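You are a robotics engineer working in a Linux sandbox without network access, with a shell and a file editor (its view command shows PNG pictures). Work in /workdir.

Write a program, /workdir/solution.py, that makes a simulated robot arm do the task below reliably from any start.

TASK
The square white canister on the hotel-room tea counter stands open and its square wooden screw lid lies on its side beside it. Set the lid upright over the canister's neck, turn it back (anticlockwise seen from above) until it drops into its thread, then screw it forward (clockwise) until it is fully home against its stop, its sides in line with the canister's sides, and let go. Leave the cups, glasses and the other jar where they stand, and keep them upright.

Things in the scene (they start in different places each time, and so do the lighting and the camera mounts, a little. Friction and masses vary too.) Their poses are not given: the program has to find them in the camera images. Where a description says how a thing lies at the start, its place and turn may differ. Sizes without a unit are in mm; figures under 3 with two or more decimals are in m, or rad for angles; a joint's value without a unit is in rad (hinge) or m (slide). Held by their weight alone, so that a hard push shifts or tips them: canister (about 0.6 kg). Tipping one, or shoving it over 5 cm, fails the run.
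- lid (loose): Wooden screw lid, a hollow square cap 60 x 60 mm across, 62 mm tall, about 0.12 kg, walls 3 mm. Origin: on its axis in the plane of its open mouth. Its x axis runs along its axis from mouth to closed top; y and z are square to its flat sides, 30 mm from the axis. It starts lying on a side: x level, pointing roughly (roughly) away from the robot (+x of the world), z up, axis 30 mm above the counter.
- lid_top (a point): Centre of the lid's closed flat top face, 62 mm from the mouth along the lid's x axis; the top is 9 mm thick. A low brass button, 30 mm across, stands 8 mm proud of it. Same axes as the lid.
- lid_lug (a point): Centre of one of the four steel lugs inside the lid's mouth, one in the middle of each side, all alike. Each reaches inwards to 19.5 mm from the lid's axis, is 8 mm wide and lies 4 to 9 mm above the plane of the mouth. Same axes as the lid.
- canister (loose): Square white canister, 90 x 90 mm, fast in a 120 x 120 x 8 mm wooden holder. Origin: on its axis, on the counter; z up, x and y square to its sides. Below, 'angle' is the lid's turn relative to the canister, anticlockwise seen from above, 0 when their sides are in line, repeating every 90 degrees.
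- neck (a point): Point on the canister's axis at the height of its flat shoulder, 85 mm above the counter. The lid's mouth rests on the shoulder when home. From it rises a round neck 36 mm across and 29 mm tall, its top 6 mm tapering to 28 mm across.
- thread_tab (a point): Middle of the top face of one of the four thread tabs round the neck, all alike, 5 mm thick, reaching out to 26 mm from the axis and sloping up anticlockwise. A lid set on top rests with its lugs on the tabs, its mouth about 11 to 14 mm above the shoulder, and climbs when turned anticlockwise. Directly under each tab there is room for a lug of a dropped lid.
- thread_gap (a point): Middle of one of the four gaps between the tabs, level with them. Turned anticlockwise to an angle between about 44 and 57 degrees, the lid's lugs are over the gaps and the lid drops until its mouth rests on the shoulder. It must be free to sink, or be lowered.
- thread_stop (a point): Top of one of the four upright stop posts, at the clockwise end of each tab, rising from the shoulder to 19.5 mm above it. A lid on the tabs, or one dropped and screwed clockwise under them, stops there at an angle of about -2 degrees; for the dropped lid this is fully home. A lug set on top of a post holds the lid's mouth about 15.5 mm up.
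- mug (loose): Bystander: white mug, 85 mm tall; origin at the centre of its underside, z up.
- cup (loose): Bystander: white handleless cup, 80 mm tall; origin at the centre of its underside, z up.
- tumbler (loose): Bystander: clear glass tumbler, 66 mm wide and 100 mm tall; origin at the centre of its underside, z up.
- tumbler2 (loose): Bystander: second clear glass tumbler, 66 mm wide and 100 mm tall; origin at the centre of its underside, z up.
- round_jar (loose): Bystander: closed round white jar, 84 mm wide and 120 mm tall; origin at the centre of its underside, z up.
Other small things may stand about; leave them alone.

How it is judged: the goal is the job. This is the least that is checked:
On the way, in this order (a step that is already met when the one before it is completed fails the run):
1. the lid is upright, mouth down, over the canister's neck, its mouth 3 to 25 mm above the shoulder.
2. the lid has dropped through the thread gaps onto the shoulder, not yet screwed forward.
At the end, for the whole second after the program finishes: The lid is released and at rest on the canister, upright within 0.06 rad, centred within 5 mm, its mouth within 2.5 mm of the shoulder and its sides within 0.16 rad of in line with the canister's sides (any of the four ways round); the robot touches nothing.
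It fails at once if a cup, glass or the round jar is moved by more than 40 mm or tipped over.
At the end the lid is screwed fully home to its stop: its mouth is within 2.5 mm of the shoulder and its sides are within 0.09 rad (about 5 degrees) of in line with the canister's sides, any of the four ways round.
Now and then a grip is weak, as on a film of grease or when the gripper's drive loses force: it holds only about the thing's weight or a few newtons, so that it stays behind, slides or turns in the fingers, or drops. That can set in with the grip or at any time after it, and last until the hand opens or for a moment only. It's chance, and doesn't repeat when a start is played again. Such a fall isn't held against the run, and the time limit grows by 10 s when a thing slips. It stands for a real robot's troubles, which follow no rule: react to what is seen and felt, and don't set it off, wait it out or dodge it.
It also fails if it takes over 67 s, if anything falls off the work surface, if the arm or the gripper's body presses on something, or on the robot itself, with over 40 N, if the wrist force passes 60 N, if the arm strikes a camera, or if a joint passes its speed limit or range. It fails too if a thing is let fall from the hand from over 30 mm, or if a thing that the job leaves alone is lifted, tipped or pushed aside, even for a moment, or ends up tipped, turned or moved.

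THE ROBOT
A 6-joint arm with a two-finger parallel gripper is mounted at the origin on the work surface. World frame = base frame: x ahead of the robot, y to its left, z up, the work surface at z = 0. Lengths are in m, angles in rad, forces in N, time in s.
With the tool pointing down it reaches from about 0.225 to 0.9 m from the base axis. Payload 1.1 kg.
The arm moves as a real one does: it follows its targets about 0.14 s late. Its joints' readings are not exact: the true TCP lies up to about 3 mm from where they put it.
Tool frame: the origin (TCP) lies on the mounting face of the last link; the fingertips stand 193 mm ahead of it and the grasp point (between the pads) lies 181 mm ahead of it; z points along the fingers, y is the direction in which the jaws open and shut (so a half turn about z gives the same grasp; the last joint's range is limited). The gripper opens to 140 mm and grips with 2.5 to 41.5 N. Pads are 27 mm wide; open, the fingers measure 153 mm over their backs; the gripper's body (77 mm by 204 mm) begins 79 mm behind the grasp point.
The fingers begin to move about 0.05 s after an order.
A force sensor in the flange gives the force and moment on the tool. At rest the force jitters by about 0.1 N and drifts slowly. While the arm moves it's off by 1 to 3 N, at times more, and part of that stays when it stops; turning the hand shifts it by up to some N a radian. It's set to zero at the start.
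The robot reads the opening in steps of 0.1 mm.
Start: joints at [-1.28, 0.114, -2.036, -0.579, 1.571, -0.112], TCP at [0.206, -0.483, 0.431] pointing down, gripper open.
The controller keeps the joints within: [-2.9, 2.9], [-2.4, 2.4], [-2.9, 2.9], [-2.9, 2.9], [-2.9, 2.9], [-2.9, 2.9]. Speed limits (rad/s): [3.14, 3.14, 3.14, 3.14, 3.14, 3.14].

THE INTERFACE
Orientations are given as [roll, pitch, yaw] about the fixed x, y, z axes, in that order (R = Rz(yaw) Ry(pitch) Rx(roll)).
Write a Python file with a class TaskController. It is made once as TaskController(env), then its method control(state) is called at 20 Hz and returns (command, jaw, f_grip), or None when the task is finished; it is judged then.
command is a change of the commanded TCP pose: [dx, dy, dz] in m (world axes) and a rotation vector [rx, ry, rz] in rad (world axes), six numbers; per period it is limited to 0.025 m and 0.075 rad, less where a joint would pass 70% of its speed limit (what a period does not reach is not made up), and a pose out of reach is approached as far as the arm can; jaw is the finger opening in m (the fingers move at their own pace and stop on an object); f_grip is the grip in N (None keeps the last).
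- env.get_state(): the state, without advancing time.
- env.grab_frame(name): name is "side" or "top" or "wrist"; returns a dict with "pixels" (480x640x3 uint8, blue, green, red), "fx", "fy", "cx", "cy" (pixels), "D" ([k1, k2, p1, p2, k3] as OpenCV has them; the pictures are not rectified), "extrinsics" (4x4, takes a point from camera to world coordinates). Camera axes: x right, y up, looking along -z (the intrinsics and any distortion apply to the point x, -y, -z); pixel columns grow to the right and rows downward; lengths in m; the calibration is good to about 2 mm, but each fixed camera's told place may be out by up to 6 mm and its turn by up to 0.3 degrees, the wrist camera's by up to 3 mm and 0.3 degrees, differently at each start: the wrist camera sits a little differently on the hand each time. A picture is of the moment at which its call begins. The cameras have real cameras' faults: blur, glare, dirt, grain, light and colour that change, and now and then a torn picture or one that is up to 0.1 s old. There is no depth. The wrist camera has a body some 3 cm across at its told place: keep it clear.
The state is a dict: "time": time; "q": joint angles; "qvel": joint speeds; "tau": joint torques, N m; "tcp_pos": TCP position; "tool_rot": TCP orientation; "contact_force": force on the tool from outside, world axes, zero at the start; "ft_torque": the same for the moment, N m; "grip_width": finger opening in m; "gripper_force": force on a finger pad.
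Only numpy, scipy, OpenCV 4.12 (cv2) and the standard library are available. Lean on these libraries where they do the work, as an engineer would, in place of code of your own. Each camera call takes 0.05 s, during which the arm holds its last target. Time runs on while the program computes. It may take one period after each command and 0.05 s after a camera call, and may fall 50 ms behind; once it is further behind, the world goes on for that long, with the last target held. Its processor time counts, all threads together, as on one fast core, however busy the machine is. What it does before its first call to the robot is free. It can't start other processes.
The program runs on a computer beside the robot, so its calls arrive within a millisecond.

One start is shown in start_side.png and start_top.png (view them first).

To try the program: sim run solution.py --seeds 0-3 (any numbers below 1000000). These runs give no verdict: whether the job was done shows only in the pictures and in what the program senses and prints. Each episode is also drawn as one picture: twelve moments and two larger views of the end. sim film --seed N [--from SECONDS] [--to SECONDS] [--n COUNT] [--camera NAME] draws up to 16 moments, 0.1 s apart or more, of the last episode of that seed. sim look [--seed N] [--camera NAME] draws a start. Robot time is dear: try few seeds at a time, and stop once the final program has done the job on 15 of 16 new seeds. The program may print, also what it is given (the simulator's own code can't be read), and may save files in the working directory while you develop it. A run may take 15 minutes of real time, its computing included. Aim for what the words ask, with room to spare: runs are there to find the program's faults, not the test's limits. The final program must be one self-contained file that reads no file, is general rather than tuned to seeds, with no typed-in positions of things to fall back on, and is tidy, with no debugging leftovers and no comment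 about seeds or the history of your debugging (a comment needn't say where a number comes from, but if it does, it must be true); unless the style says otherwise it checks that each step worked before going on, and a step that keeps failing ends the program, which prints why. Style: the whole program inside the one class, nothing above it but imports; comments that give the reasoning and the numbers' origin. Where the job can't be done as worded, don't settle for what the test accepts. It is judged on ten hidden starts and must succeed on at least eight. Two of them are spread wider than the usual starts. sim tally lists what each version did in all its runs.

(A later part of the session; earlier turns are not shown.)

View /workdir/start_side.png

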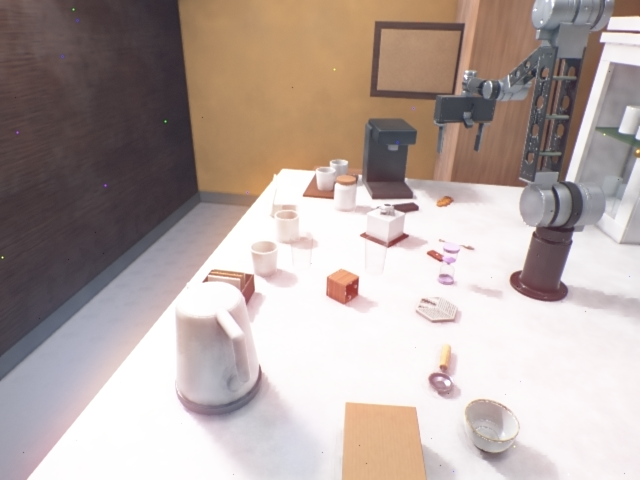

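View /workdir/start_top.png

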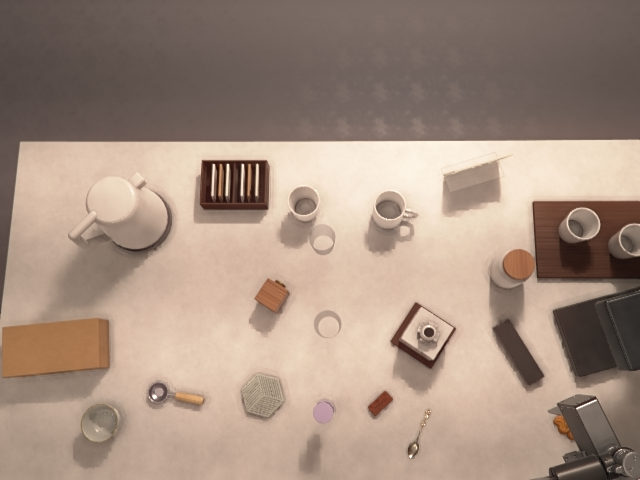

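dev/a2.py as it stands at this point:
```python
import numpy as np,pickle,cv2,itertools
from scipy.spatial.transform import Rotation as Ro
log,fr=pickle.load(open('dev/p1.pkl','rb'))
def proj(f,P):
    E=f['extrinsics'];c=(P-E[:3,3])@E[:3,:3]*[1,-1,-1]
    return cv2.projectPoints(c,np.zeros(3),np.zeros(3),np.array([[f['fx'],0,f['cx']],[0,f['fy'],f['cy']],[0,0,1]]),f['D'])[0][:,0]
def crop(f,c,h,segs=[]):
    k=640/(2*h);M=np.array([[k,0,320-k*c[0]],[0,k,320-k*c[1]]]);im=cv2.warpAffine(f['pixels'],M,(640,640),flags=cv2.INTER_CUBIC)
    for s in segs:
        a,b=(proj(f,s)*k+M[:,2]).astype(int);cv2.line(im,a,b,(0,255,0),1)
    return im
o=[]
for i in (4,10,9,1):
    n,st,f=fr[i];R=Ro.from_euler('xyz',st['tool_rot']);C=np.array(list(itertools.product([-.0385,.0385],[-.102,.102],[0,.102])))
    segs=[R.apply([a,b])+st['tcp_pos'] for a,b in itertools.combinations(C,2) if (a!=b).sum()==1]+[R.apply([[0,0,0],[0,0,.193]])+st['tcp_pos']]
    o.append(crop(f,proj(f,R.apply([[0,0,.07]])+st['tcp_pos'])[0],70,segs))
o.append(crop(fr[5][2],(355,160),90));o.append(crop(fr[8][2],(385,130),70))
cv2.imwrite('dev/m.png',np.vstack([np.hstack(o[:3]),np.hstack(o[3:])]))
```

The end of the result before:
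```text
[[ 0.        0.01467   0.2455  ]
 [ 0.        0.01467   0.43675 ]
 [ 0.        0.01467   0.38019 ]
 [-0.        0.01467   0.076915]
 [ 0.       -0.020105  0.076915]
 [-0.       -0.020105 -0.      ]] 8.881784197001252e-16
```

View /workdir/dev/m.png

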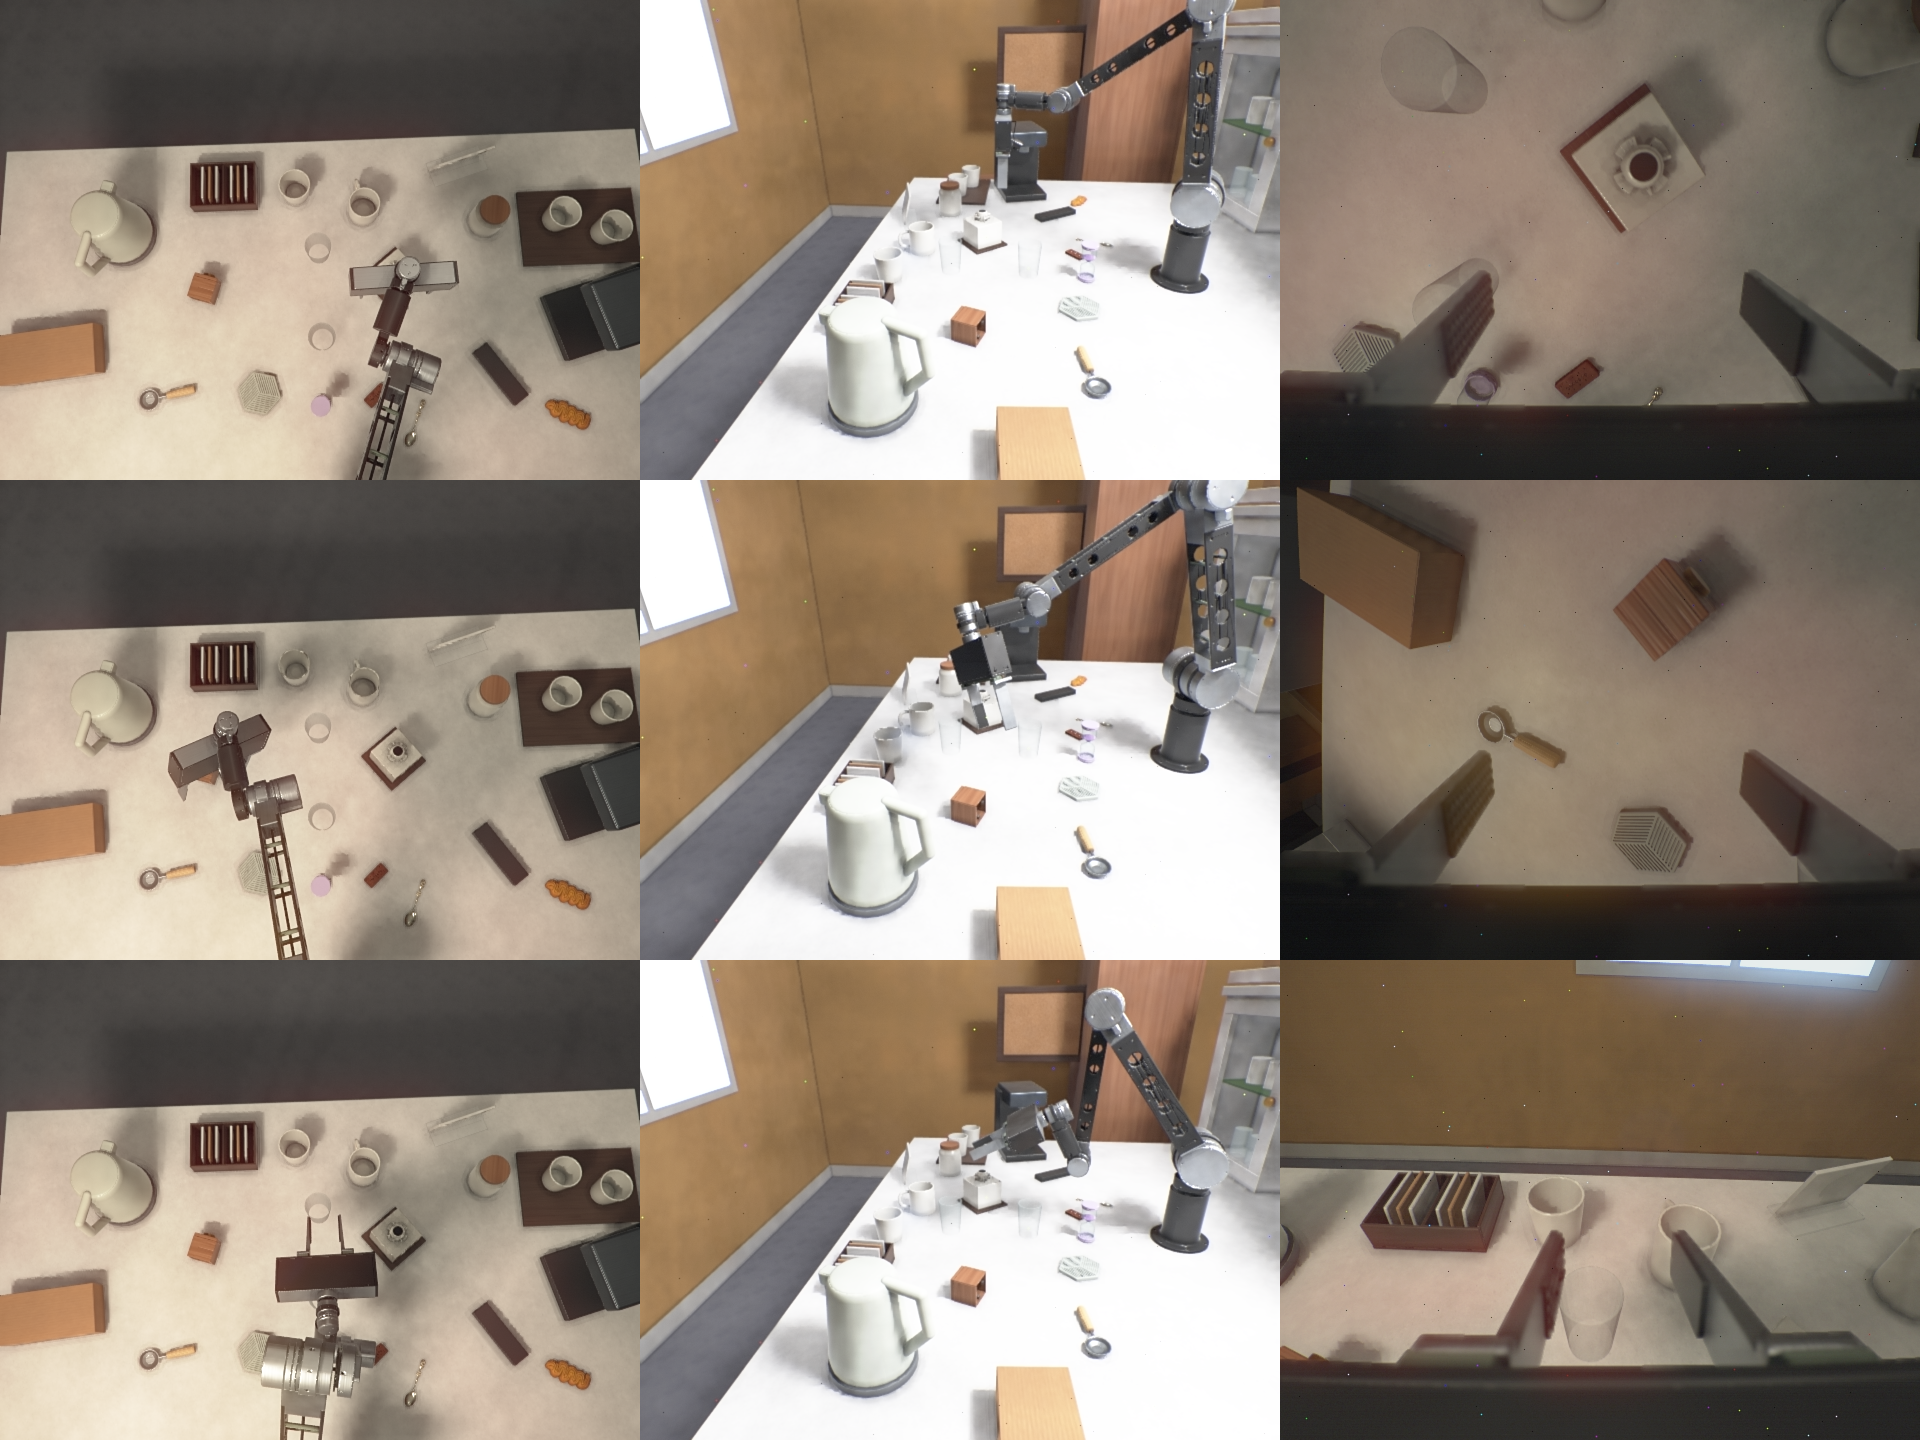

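```bash
cd /workdir; python3 dev/a2.py
```

View /workdir/dev/m.png

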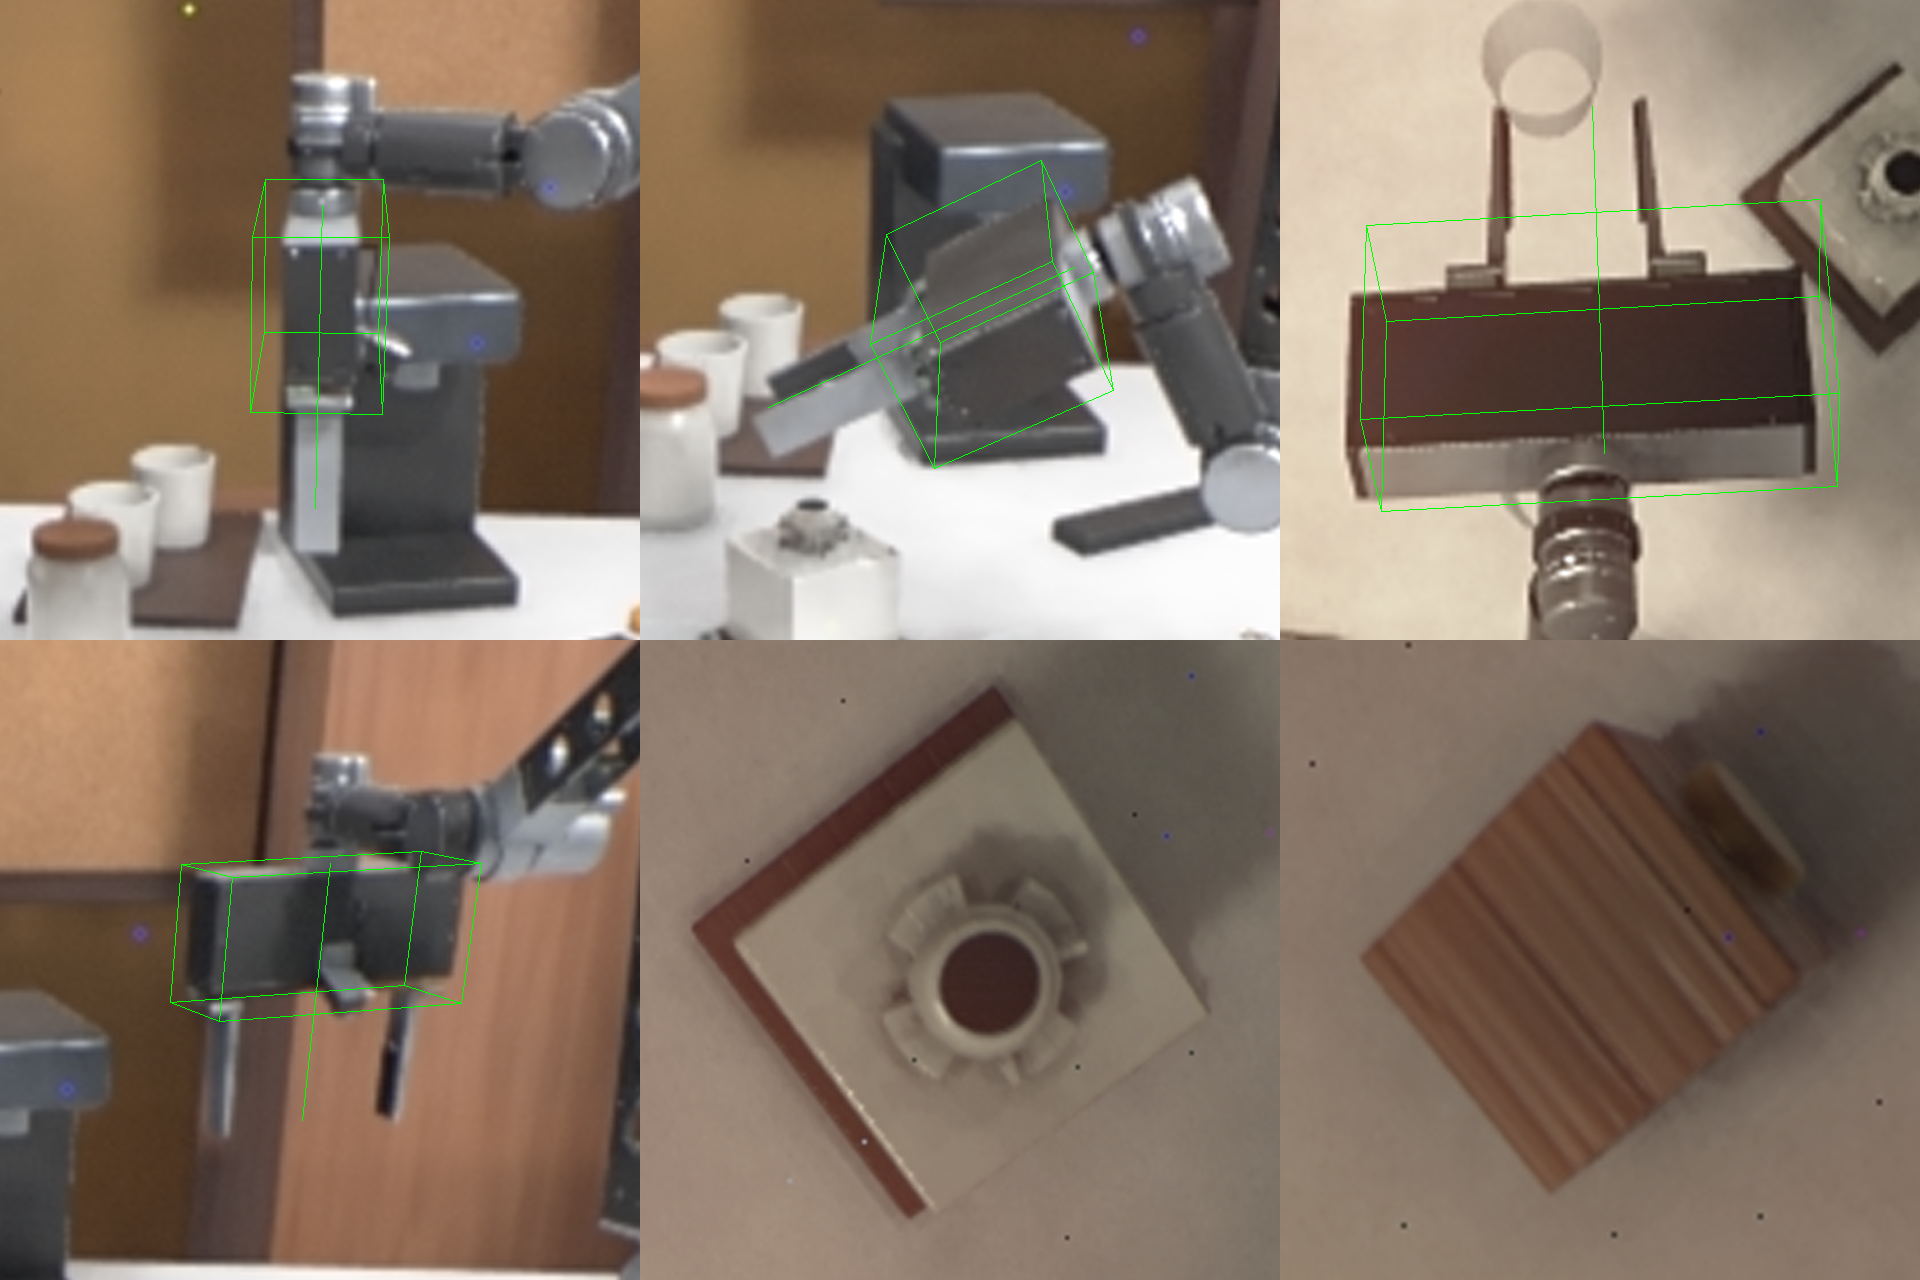

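```bash
cd /workdir; cat > dev/part_head.py <<'E'
import itertools

import cv2
import numpy as np
from scipy.spatial.transform import Rotation


class TaskController:
    """Screws the wooden lid onto the canister.

    The lid has to be turned through a right angle, so it is picked up with the hand leaning
    20 degrees one way and set on the thread tabs with the hand leaning 70 degrees the other way.
    It is then gripped afresh from above, where the last joint alone does the screwing.

    The lid has only 1 mm of play on the neck, less than the errors of the camera mount and of the
    joint readings. So the wrist pictures feed one Kalman filter that estimates those errors along
    with the poses of the lid and the canister.

    A 'hand pose' is [x, y, z, heading, lean] of the grasp point. The jaws always move level;
    heading is the side the camera is on, and lean swings the fingers from straight down towards it.
    The lid's frame here has its origin in the middle of the wooden box and z from mouth to top.
    """

    class Setback(Exception):
        """A step did not work; the message says why."""

    # ---- The things, from the task's description. A box is (lowest corner, highest corner).
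    LID = np.array([[-0.030, -0.030, -0.031], [0.030, 0.030, 0.031]])
    BUTTON = np.array([[-0.015, -0.015, 0.031], [0.015, 0.015, 0.039]])
    HOLDER = np.array([[-0.060, -0.060, 0.0], [0.060, 0.060, 0.008]])
    BODY = np.array([[-0.045, -0.045, 0.008], [0.045, 0.045, 0.085]])
    NECK = np.array([[-0.026, -0.026, 0.085], [0.026, 0.026, 0.114]])
    HALF_WIDTH, HALF_HEIGHT = 0.030, 0.031
    SHOULDER = 0.085
    GAP_ANGLE = np.radians(50.5)    # middle of the 44 to 57 degrees at which the lid drops
    STOP_ANGLE = np.radians(-2.0)
    BORE_RADIUS = 0.0115            # the neck's dark opening, measured in wrist pictures
    QUARTER = np.pi / 2

    # ---- The arm: (offset from the joint before, axis), fitted to logged joint and TCP readings.
    SIDE_OFFSET, BASE, UPPER_ARM, FOREARM, WRIST = 0.05868, 0.2455, 0.43675, 0.38019, 0.15383
    JOINTS = (((0, 0, 0), (0, 0, 1)), ((0, SIDE_OFFSET, BASE), (0, 1, 0)),
              ((0, 0, UPPER_ARM), (0, -1, 0)), ((0, 0, FOREARM), (0, 1, 0)),
              ((0, 0, WRIST), (0, 0, 1)), ((0, 0, 0), (0, -1, 0)))
    FLANGE = np.array([[0, -1, 0, 0], [0, 0, -1, -0.04021], [1, 0, 0, 0], [0, 0, 0, 1]])
    JOINT_RANGE = np.array([2.9, 2.4, 2.9, 2.9, 2.9, 2.9])
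    GRASP_REACH = 0.181
    PERIOD = 0.05

E
cat > dev/part_geo.py <<'E'
    # ------------------------------------------------------------------ geometry

    @staticmethod
    def frame(position, rotvec=(0, 0, 0)):
        pose = np.eye(4)
        pose[:3, :3] = cv2.Rodrigues(np.array(rotvec, float))[0]
        pose[:3, 3] = position
        return pose

    def nudged(self, pose, twist):
        """The pose shifted by twist[:3] and turned about its own origin by twist[3:] (world axes)."""
        moved = self.frame(pose[:3, 3] + twist[:3], twist[3:])
        moved[:3, :3] = moved[:3, :3] @ pose[:3, :3]
        return moved

    @staticmethod
    def to_world(pose, points):
        return points @ pose[:3, :3].T + pose[:3, 3]

    @staticmethod
    def to_local(pose, points):
        return (points - pose[:3, 3]) @ pose[:3, :3]

    @staticmethod
    def nearest(angle, target, period):
        """The equivalent of an angle, repeating every period, that lies nearest to the target."""
        return angle + period * np.round((target - angle) / period)

    @staticmethod
    def bearing(vector):
        return np.arctan2(vector[1], vector[0])

    def tool_frame(self, hand):
        """TCP pose for a hand pose."""
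        tool = np.eye(4)
        tool[:3, :3] = Rotation.from_euler("xyz", [np.pi, -hand[4], hand[3]]).as_matrix()
        tool[:3, 3] = hand[:3] - self.GRASP_REACH * tool[:3, 2]
        return tool

    def forward(self, q):
        """TCP pose, and each joint's (place, axis), for joint angles q."""
        pose, hinges = np.eye(4), []
        for angle, (offset, axis) in zip(q, self.JOINTS):
            pose = pose @ self.frame(offset, np.multiply(axis, angle))
            hinges.append((pose[:3, 3], pose[:3, :3] @ axis))
        return pose @ self.FLANGE, hinges

    def inverse(self, hand):
        """Joint angles for a hand pose, elbow and wrist as at the start; NaN if out of reach."""
        wrist = self.tool_frame(hand) @ np.linalg.inv(self.FLANGE)
        side = min(1.0, self.SIDE_OFFSET / np.hypot(*wrist[:2, 3]))
        q1 = self.bearing(wrist[:, 3]) - np.arcsin(side)
        wrist = self.frame((0, 0, -self.BASE), (0, 0, -q1)) @ wrist
        pitch, q5, roll = Rotation.from_matrix(wrist[:3, :3]).as_euler("YZY")
        pitch = self.nearest(pitch, self.QUARTER, 2 * np.pi)
        out, up = wrist[0, 3] - self.WRIST * np.sin(pitch), wrist[2, 3] - self.WRIST * np.cos(pitch)
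        a, b = self.UPPER_ARM, self.FOREARM
        cosine = (out ** 2 + up ** 2 - a ** 2 - b ** 2) / (2 * a * b)
        bend = np.arccos(cosine) if abs(cosine) < 1 else np.nan
        q2 = np.arctan2(out, up) - np.arctan2(b * np.sin(bend), a + b * np.cos(bend))
        return np.array([q1, q2, -bend, pitch - q2 - bend, q5, -roll])

    def reachable(self, hand):
        """Inside the joints' ranges, and clear of the straight elbow and the straight wrist."""
        q = self.inverse(hand)
        return bool(np.all(np.abs(q) < self.JOINT_RANGE - 0.04) and q[2] < -0.25 and q[4] > 0.25)

E
cat > dev/part_vis.py <<'E'
    # ------------------------------------------------------------------ pictures

    def picture(self, name):
        """A still picture with its camera model and the maps that outlines are matched against."""
        frames = [self.env.grab_frame(name) for _ in range(3)]
        view = dict(frames[-1], blinds=[])
        # The median of three drops a torn or stale picture and thins the grain.
        a, b, c = (f["pixels"] for f in frames)
        colour = np.maximum(np.minimum(a, b), np.minimum(np.maximum(a, b), c)).astype(np.float32)
        # The white counter is the largest bright thing in view, so it gives the white balance.
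        colour /= np.percentile(colour[::8, ::8], 75, axis=(0, 1)).astype(np.float32) + 1
        # 'Paleness': wood is both darker and redder than its background, a shadow only darker.
        pale = colour @ np.float32([0.5, 0.5, -0.5])
        view.update(colour=colour, pale=cv2.GaussianBlur(pale, (0, 0), 0.8))
        # For searching, edges are widened and count by their direction more than by their strength.
        width = 2.0 if name == "wrist" else 1.3
        soft = cv2.GaussianBlur(pale, (0, 0), width)
        du, dv = (cv2.Sobel(soft, -1, *order, scale=width / 8) for order in ((1, 0), (0, 1)))
        size = np.hypot(du, dv) + 0.015
        view["slope"] = np.dstack([du / size, dv / size])
        if name == "wrist":
            self.state = self.env.get_state()
            told = np.linalg.inv(self.forward(self.state["q"])[0]) @ view["extrinsics"]
            tool, gap = self.tool(), self.state["grip_width"] / 2
            view["extrinsics"] = tool @ self.nudged(told, self.mount_error)
            # The fingers and the gripper's body, a little larger than they show in the pictures.
            boxes = ([[-0.016, gap - 0.002, 0], [0.016, gap + 0.012, 0.196]],
                     [[-0.016, -gap - 0.012, 0], [0.016, 0.002 - gap, 0.196]],
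                     [[-0.1, -0.102, 0], [0.022, 0.102, 0.082]])
            view["blinds"] = [(tool, np.array(box)) for box in boxes]
        return view

    def project(self, view, points):
        """Pixels of world points, of any array shape (cv2.projectPoints is too slow for a search)."""
        local = self.to_local(view["extrinsics"].astype(points.dtype), points)
        x, y = -local[..., 0] / local[..., 2], local[..., 1] / local[..., 2]
        k1, k2, p1, p2, k3 = map(float, view["D"])
        r2 = x * x + y * y
        gain = 1 + r2 * (k1 + r2 * (k2 + r2 * k3)) + 2 * (p1 * y + p2 * x)
        return np.stack([view["fx"] * (x * gain + p2 * r2) + view["cx"],
                         view["fy"] * (y * gain + p1 * r2) + view["cy"]], axis=-1)

    @staticmethod
    def sample(image, pixels):
        return cv2.remap(image, pixels.astype(np.float32), None, cv2.INTER_LINEAR,
                         borderMode=cv2.BORDER_REPLICATE)

    def covers(self, view, pose, box, points):
        """Which of the world points fall inside the box's outline in the picture."""
        eye = self.to_local(pose, view["extrinsics"][:3, 3])
        crossings = (box[:, None] - eye) / (self.to_local(pose, points) - eye + 1e-12)
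        return np.maximum(crossings.min(0).max(1), 0) < crossings.max(0).min(1)

    def box_outline(self, view, pose, box, count):
        """Rows of (world point, outward direction), count to each edge of a box's outline."""
        eye = self.to_local(pose, view["extrinsics"][:3, 3])
        facing = (eye < box[0], eye > box[1])
        rows = []
        for along, i, j in itertools.product(range(3), (0, 1), (0, 1)):
            a, b = (along + 1) % 3, (along + 2) % 3
            if facing[i][a] != facing[j][b]:
                edge = np.zeros((count, 6))
                edge[:, along] = np.linspace(*box[:, along], count + 2)[1:-1]
                edge[:, a], edge[:, b] = box[i, a], box[j, b]
                across = np.array([eye[b] - box[j, b], box[i, a] - eye[a]])
                edge[:, [3 + a, 3 + b]] = across * np.sign(across @ [i - 0.5, j - 0.5])
                rows.append(edge)
        rows = np.vstack(rows)
        return np.hstack([self.to_world(pose, rows[:, :3]), rows[:, 3:] @ pose[:3, :3].T])

    def lid_edges(self, view, pose, count):
        """The lid's outline as rows of (world point, direction from dark to pale)."""
        rows = self.box_outline(view, pose, self.LID, count)
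        return rows[~self.covers(view, pose, self.BUTTON, rows[:, :3])]

    def canister_edges(self, view, pose, count):
        """The same for the canister. White on white does not show: only holder and bore count."""
        holder = self.box_outline(view, pose, self.HOLDER, count)
        body = self.box_outline(view, pose, self.BODY, count) * [1, 1, 1, -1, -1, -1]
        # A strip of holder under 2 mm wide is lost in the blur.
        margin = np.array([[-0.002, -0.002, 0], [0.002, 0.002, 0]])
        rows = np.vstack([holder[~self.covers(view, pose, self.BODY + margin, holder[:, :3])],
                          body[self.covers(view, pose, self.HOLDER - margin, body[:, :3])]])
        turn = np.linspace(0, 2 * np.pi, 2 * count, endpoint=False)
        spokes = np.column_stack([np.cos(turn), np.sin(turn), 0 * turn])
        rim = self.to_world(pose, self.NECK[1] * [0, 0, 1]) + self.BORE_RADIUS * spokes
        outward = np.cross(np.cross([0, 0, 1], spokes), view["extrinsics"][:3, 3] - rim)
        return np.vstack([rows[~self.covers(view, pose, self.NECK, rows[:, :3])],
                          np.hstack([rim, outward])])

    def visible(self, view, rows):
        """The edge points in sight: place, pixel, unit normal, and pixels along it per m moved."""
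        pixels = self.project(view, rows[:, :3])
        keep = np.all((pixels > 6) & (pixels < np.array(view["pale"].shape[::-1]) - 6), axis=1)
        for pose, box in view["blinds"]:
            keep &= ~self.covers(view, pose, box, rows[:, :3])
        points, outward, pixels = rows[keep, :3], rows[keep, 3:], pixels[keep]
        rate = (self.project(view, points[:, None] + 1e-5 * np.eye(3)) - pixels[:, None]) / 1e-5
        # 'outward' is square to both the edge and the line of sight, so its part along the
        # picture's axes is the edge's normal there.
        normals = outward @ view["extrinsics"][:3, :2] * [1, -1]
        normals /= np.linalg.norm(normals, axis=1, keepdims=True)
        return points, pixels, normals, np.einsum("nij,nj->ni", rate, normals)

    def search(self, view, edges, poses, shifts):
        """Each pose moved by whichever of the shifts suits the picture best; best pose first."""
        found = []
        for pose in poses:
            points, _, normals, _ = self.visible(view, edges(view, pose, 5))
            if len(points) >= 8:
                pixels = self.project(view, np.float32(points) + np.float32(shifts)[:, None])
                slopes = self.sample(view["slope"], pixels).reshape(len(shifts), -1)
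                scores = slopes @ np.float32(normals).ravel() / (len(points) + 2)
                found.append((scores.max(), self.frame(shifts[scores.argmax()]) @ pose))
        return [pose for _, pose in sorted(found, key=lambda entry: -entry[0])]

    @staticmethod
    def grid(reach, step, axes=((1, 0, 0), (0, 1, 0))):
        ticks = np.arange(-reach, reach + step / 2, step)
        return np.array(list(itertools.product(ticks, ticks))) @ np.array(axes)

    def fit(self, view, edges, prior, covariance, start=None):
        """Pulls an outline onto the picture's edges, by robust Gauss-Newton steps against a prior.

        Returns the twist from the prior pose, the information matrix that the picture adds, and the
        support: the share of the outline that ends up on a clear edge.
        """
        start = prior if start is None else start
        turn = Rotation.from_matrix(start[:3, :3] @ prior[:3, :3].T).as_rotvec()
        # A seventh unknown: glare and blur let the pale side eat into the dark by some 0.4 pixel.
        unknown = np.r_[start[:3, 3] - prior[:3, 3], turn, 0.0]
        spread = np.pad(covariance, (0, 1))
        spread[6, 6] = 0.4 ** 2
        for reach in (5, 4, 3, 2.5, 2.5):
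            pose = self.nudged(prior, unknown[:6])
            points, pixels, normals, rate = self.visible(view, edges(view, pose, 20))
            if len(points) < 20:
                return np.zeros(6), np.zeros((6, 6)), 0.0
            steps = np.arange(-reach - 1, reach + 1.1, 0.5)
            profile = self.sample(view["pale"], pixels[:, None] + normals[:, None] * steps[:, None])
            rise = profile[:, 2:] - profile[:, :-2]
            peak = rise[:, 1:-1].argmax(1) + 1
            before, top, after = (rise[np.arange(len(peak)), peak + k] for k in (-1, 0, 1))
            vertex = (after - before) / np.maximum(2 * top - before - after, 1e-6)
            miss = steps[peak + 1] + 0.25 * np.clip(vertex, -1, 1) - unknown[6]
            clear = np.clip(top / 0.03, 0, 1)
            # Neighbouring points err alike, so each counts as good to 0.7 pixel only.
            weight = clear ** 2 / (1 + (miss / (0.25 * reach)) ** 2) / 0.7 ** 2
            jacobian = np.column_stack([rate, np.cross(points - pose[:3, 3], rate), np.ones(len(rate))])
            weighted = jacobian.T * weight
            info = weighted @ jacobian
            unknown = np.linalg.solve(np.eye(7) + spread @ info,
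                                      spread @ (weighted @ miss + info @ unknown))
        info = info[:6, :6] - np.outer(info[:6, 6], info[6, :6]) / (info[6, 6] + 1 / spread[6, 6])
        return unknown[:6], info, float(np.mean(clear * (np.abs(miss) < 1.0)))

    def redness(self, view, points):
        """How much redder than the counter the picture is at each of some world points."""
        blue, green, red = self.sample(view["colour"], self.project(view, points)[None])[0].T + 0.03
        return np.log(2 * red / (blue + green))

    def scan(self, view, edges, height):
        """Fitted upright poses, as (support, pose), of what looks like a thing within the arm's reach."""
        # Within a tile of 0.15 m the outline hardly changes its shape, and need only be shifted.
        tiles = [tile + [0, 0, height] for tile in self.grid(0.75, 0.15)
                 if 0.225 < np.hypot(*tile[:2]) < 0.9 and tile[0] > 0.6 * abs(tile[1])]
        poses = [self.frame(tile, (0, 0, yaw)) for tile in tiles for yaw in np.radians(range(0, 90, 10))]
        places = []
        for pose in self.search(view, edges, poses, self.grid(0.075, 0.006)):
            if len(places) < 10 and all(np.linalg.norm((pose - p)[:3, 3]) > 0.02 for p in places):
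                places.append(pose)
        fits = [self.fit(view, edges, pose, self.ON_COUNTER) for pose in places]
        return [(support, self.nudged(pose, twist)) for pose, (twist, _, support) in zip(places, fits)]

    def scan_for_lid(self, view):
        """As scan, keeping only what is wood-coloured all over. On any face the lid is near a cube."""
        face = self.grid(0.02, 0.01) + [0, 0, self.HALF_WIDTH]
        return [(support, pose) for support, pose in self.scan(view, self.lid_edges, self.HALF_WIDTH)
                if np.percentile(self.redness(view, self.to_world(pose, face)), 30) > 0.06]

E
cat > dev/t1.py <<'E'
import pickle,time,sys,glob
src=open('dev/part_head.py').read()+"    ON_COUNTER=np.diag([.01,.01,.003,0,0,.2])**2\n"+open('dev/part_geo.py').read()+open('dev/part_vis.py').read()
exec(src)
np.set_printoptions(precision=3,suppress=True,linewidth=170)
log,fr=pickle.load(open('dev/p1.pkl','rb'))
c=TaskController()
h=np.array([.5,-.2,.14,-2.2,1.2]);print(c.inverse(h),abs(c.forward(c.inverse(h))[0]-c.tool_frame(h)).max(),c.forward(log[70]['q'])[0][:3,3]-log[70]['tcp_pos'])
class Env:
    def grab_frame(s,n): return s.f
c.env=Env();o=[]
for i in list(range(1,13))+list(range(15,51)):
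    im=cv2.imread(f'pics/look_{i}.png');c.env.f=dict(fr[0][2],pixels=im);t=time.process_time()
    v=c.picture('top');A=sorted(c.scan(v,c.canister_edges,0),key=lambda e:-e[0]);B=sorted(c.scan_for_lid(v),key=lambda e:-e[0])
    print(i,round(time.process_time()-t,2),np.array([a[0] for a in A[:3]]),A[0][1][:2,3],np.array([a[0] for a in B[:3]]),B[0][1][:2,3])
    im=im.copy()
    for e,p in((c.canister_edges,A[0][1]),(c.lid_edges,B[0][1])):
        for u in c.visible(v,e(v,p,10))[1]: im[int(u[1]+.5),int(u[0]+.5)]=(0,255,0)
    o.append(cv2.resize(im[130:450,80:560],None,fx=2/3,fy=2/3,interpolation=cv2.INTER_AREA))
cv2.imwrite('dev/m.png',np.vstack([np.hstack(o[i:i+6]) for i in range(12,48,6)]))
E
for s in $(seq 13 48); do sim look --seed $s --camera top >/dev/null; done; OMP_NUM_THREADS=1 python3 dev/t1.py
```

View /workdir/dev/m.png

```text
[-0.148  0.607 -1.74   0.096  0.598  2.535] 2.220446049250313e-16 [0. 0. 0.]
1 0.61 [0.992 0.553 0.476] [ 0.558 -0.163] [0.875 0.756 0.642] [0.544 0.319]
2 0.61 [1.    0.545 0.465] [0.371 0.246] [0.917 0.597 0.502] [ 0.551 -0.26 ]
3 0.61 [0.963 0.556 0.44 ] [ 0.446 -0.225] [0.767 0.558 0.484] [0.619 0.066]
4 0.62 [0.979 0.532 0.488] [0.463 0.162] [0.817 0.621 0.589] [ 0.537 -0.21 ]
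5 0.63 [0.992 0.52  0.48 ] [ 0.545 -0.237] [0.637 0.616 0.586] [0.581 0.238]
6 0.64 [0.988 0.77  0.541] [0.401 0.272] [0.917 0.714 0.673] [ 0.492 -0.116]
7 0.65 [0.992 0.557 0.478] [ 0.544 -0.212] [0.892 0.547 0.528] [0.49  0.281]
8 0.64 [0.925 0.621 0.549] [0.52  0.303] [0.742 0.63  0.63 ] [ 0.53  -0.252]
9 0.67 [0.825 0.796 0.544] [ 0.578 -0.12 ] [0.763 0.697 0.69 ] [0.592 0.161]
10 0.68 [0.795 0.489 0.484] [0.618 0.113] [0.892 0.659 0.592] [ 0.522 -0.186]
11 0.65 [0.999 0.533 0.45 ] [0.491 0.262] [0.772 0.512 0.399] [ 0.359 -0.249]
12 0.64 [0.879 0.58  0.473] [ 0.487 -0.199] [0.925 0.689 0.54 ] [0.588 0.282]
15 0.64 [0.945 0.499 0.43 ] [ 0.504 -0.243] [0.715 0.555 0.486] [0.554 0.176]
16 0.65 [0.72  0.423 0.389] [ 0.571 -0.067] [0.858 0.567] [0.554 0.268]
17 0.73 [1.    0.563 0.516] [0.571 0.197] [0.758 0.62  0.55 ] [ 0.424 -0.178]
18 0.7 [0.861 0.524 0.465] [ 0.525 -0.245] [0.833 0.613 0.592] [0.522 0.122]
19 0.71 [0.895 0.42  0.403] [0.577 0.23 ] [0.879 0.634 0.615] [ 0.418 -0.252]
20 0.7 [0.983 0.478 0.428] [ 0.557 -0.111] [0.917 0.674 0.548] [0.608 0.199]
21 0.66 [0.971 0.496 0.49 ] [ 0.386 -0.109] [0.833 0.625 0.609] [0.438 0.174]
22 0.65 [0.639 0.42  0.409] [ 0.61  -0.195] [0.917 0.682 0.547] [0.462 0.183]
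23 0.65 [0.976 0.464 0.457] [0.475 0.284] [0.875 0.568 0.525] [ 0.54  -0.178]
24 0.65 [0.961 0.596 0.475] [ 0.419 -0.112] [0.933 0.493] [0.669 0.22 ]
25 0.65 [0.954 0.515 0.507] [0.624 0.351] [0.958 0.6   0.599] [ 0.596 -0.229]
26 0.65 [0.975 0.562 0.486] [ 0.514 -0.324] [0.655 0.598 0.592] [0.55  0.118]
27 0.67 [0.839 0.575 0.464] [0.612 0.25 ] [0.583 0.563 0.542] [ 0.597 -0.301]
28 0.65 [0.791 0.523 0.472] [0.594 0.235] [0.925 0.637 0.624] [ 0.615 -0.168]
29 0.63 [0.975 0.593 0.583] [ 0.647 -0.123] [0.9   0.612 0.593] [0.5   0.077]
30 0.63 [0.996 0.535 0.493] [0.442 0.294] [0.767 0.658 0.608] [ 0.556 -0.125]
31 0.63 [0.983 0.513 0.483] [0.476 0.196] [0.925 0.641 0.579] [ 0.416 -0.345]
32 0.63 [0.918 0.547 0.519] [0.465 0.21 ] [0.95  0.642 0.629] [ 0.607 -0.084]
33 0.61 [0.924 0.691 0.556] [ 0.448 -0.271] [0.838 0.78  0.631] [0.452 0.286]
34 0.61 [0.86  0.448 0.435] [ 0.495 -0.155] [0.733 0.603 0.514] [0.472 0.25 ]
35 0.62 [0.907 0.592 0.452] [ 0.416 -0.3  ] [0.917 0.575 0.515] [0.631 0.191]
36 0.61 [0.985 0.519 0.43 ] [0.498 0.362] [0.826 0.662 0.569] [ 0.426 -0.258]
37 0.59 [1.    0.796 0.527] [ 0.536 -0.328] [0.775 0.614 0.61 ] [0.433 0.264]
38 0.59 [0.846 0.396 0.382] [0.525 0.298] [0.887 0.663 0.567] [ 0.576 -0.079]
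39 0.6 [0.888 0.691 0.501] [ 0.587 -0.215] [0.9   0.657 0.597] [0.439 0.167]
40 0.6 [0.943 0.52  0.517] [0.429 0.143] [0.883 0.581 0.493] [ 0.549 -0.259]
41 0.61 [0.724 0.723 0.462] [ 0.559 -0.214] [0.899 0.533 0.457] [0.454 0.139]
42 0.63 [1.    0.761 0.501] [ 0.601 -0.237] [0.831 0.632 0.616] [0.487 0.336]
43 0.64 [0.979 0.54  0.535] [0.629 0.14 ] [0.782 0.627 0.621] [ 0.531 -0.229]
44 0.62 [0.807 0.505 0.436] [0.487 0.119] [0.9   0.556 0.396] [ 0.451 -0.079]
45 0.62 [0.814 0.539 0.506] [0.424 0.276] [0.942 0.645 0.613] [ 0.511 -0.206]
46 0.64 [0.987 0.492 0.409] [0.531 0.181] [0.842 0.587] [ 0.512 -0.123]
47 0.63 [1.    0.54  0.492] [0.524 0.189] [0.914 0.625 0.558] [ 0.58 -0.11]
48 0.63 [0.819 0.515 0.468] [0.569 0.178] [0.75  0.618 0.547] [ 0.573 -0.121]
49 0.65 [0.979 0.529 0.484] [0.453 0.348] [0.892 0.634 0.517] [ 0.466 -0.132]
50 0.66 [0.732 0.519 0.486] [0.451 0.199] [0.767 0.534 0.512] [ 0.424 -0.201]
```

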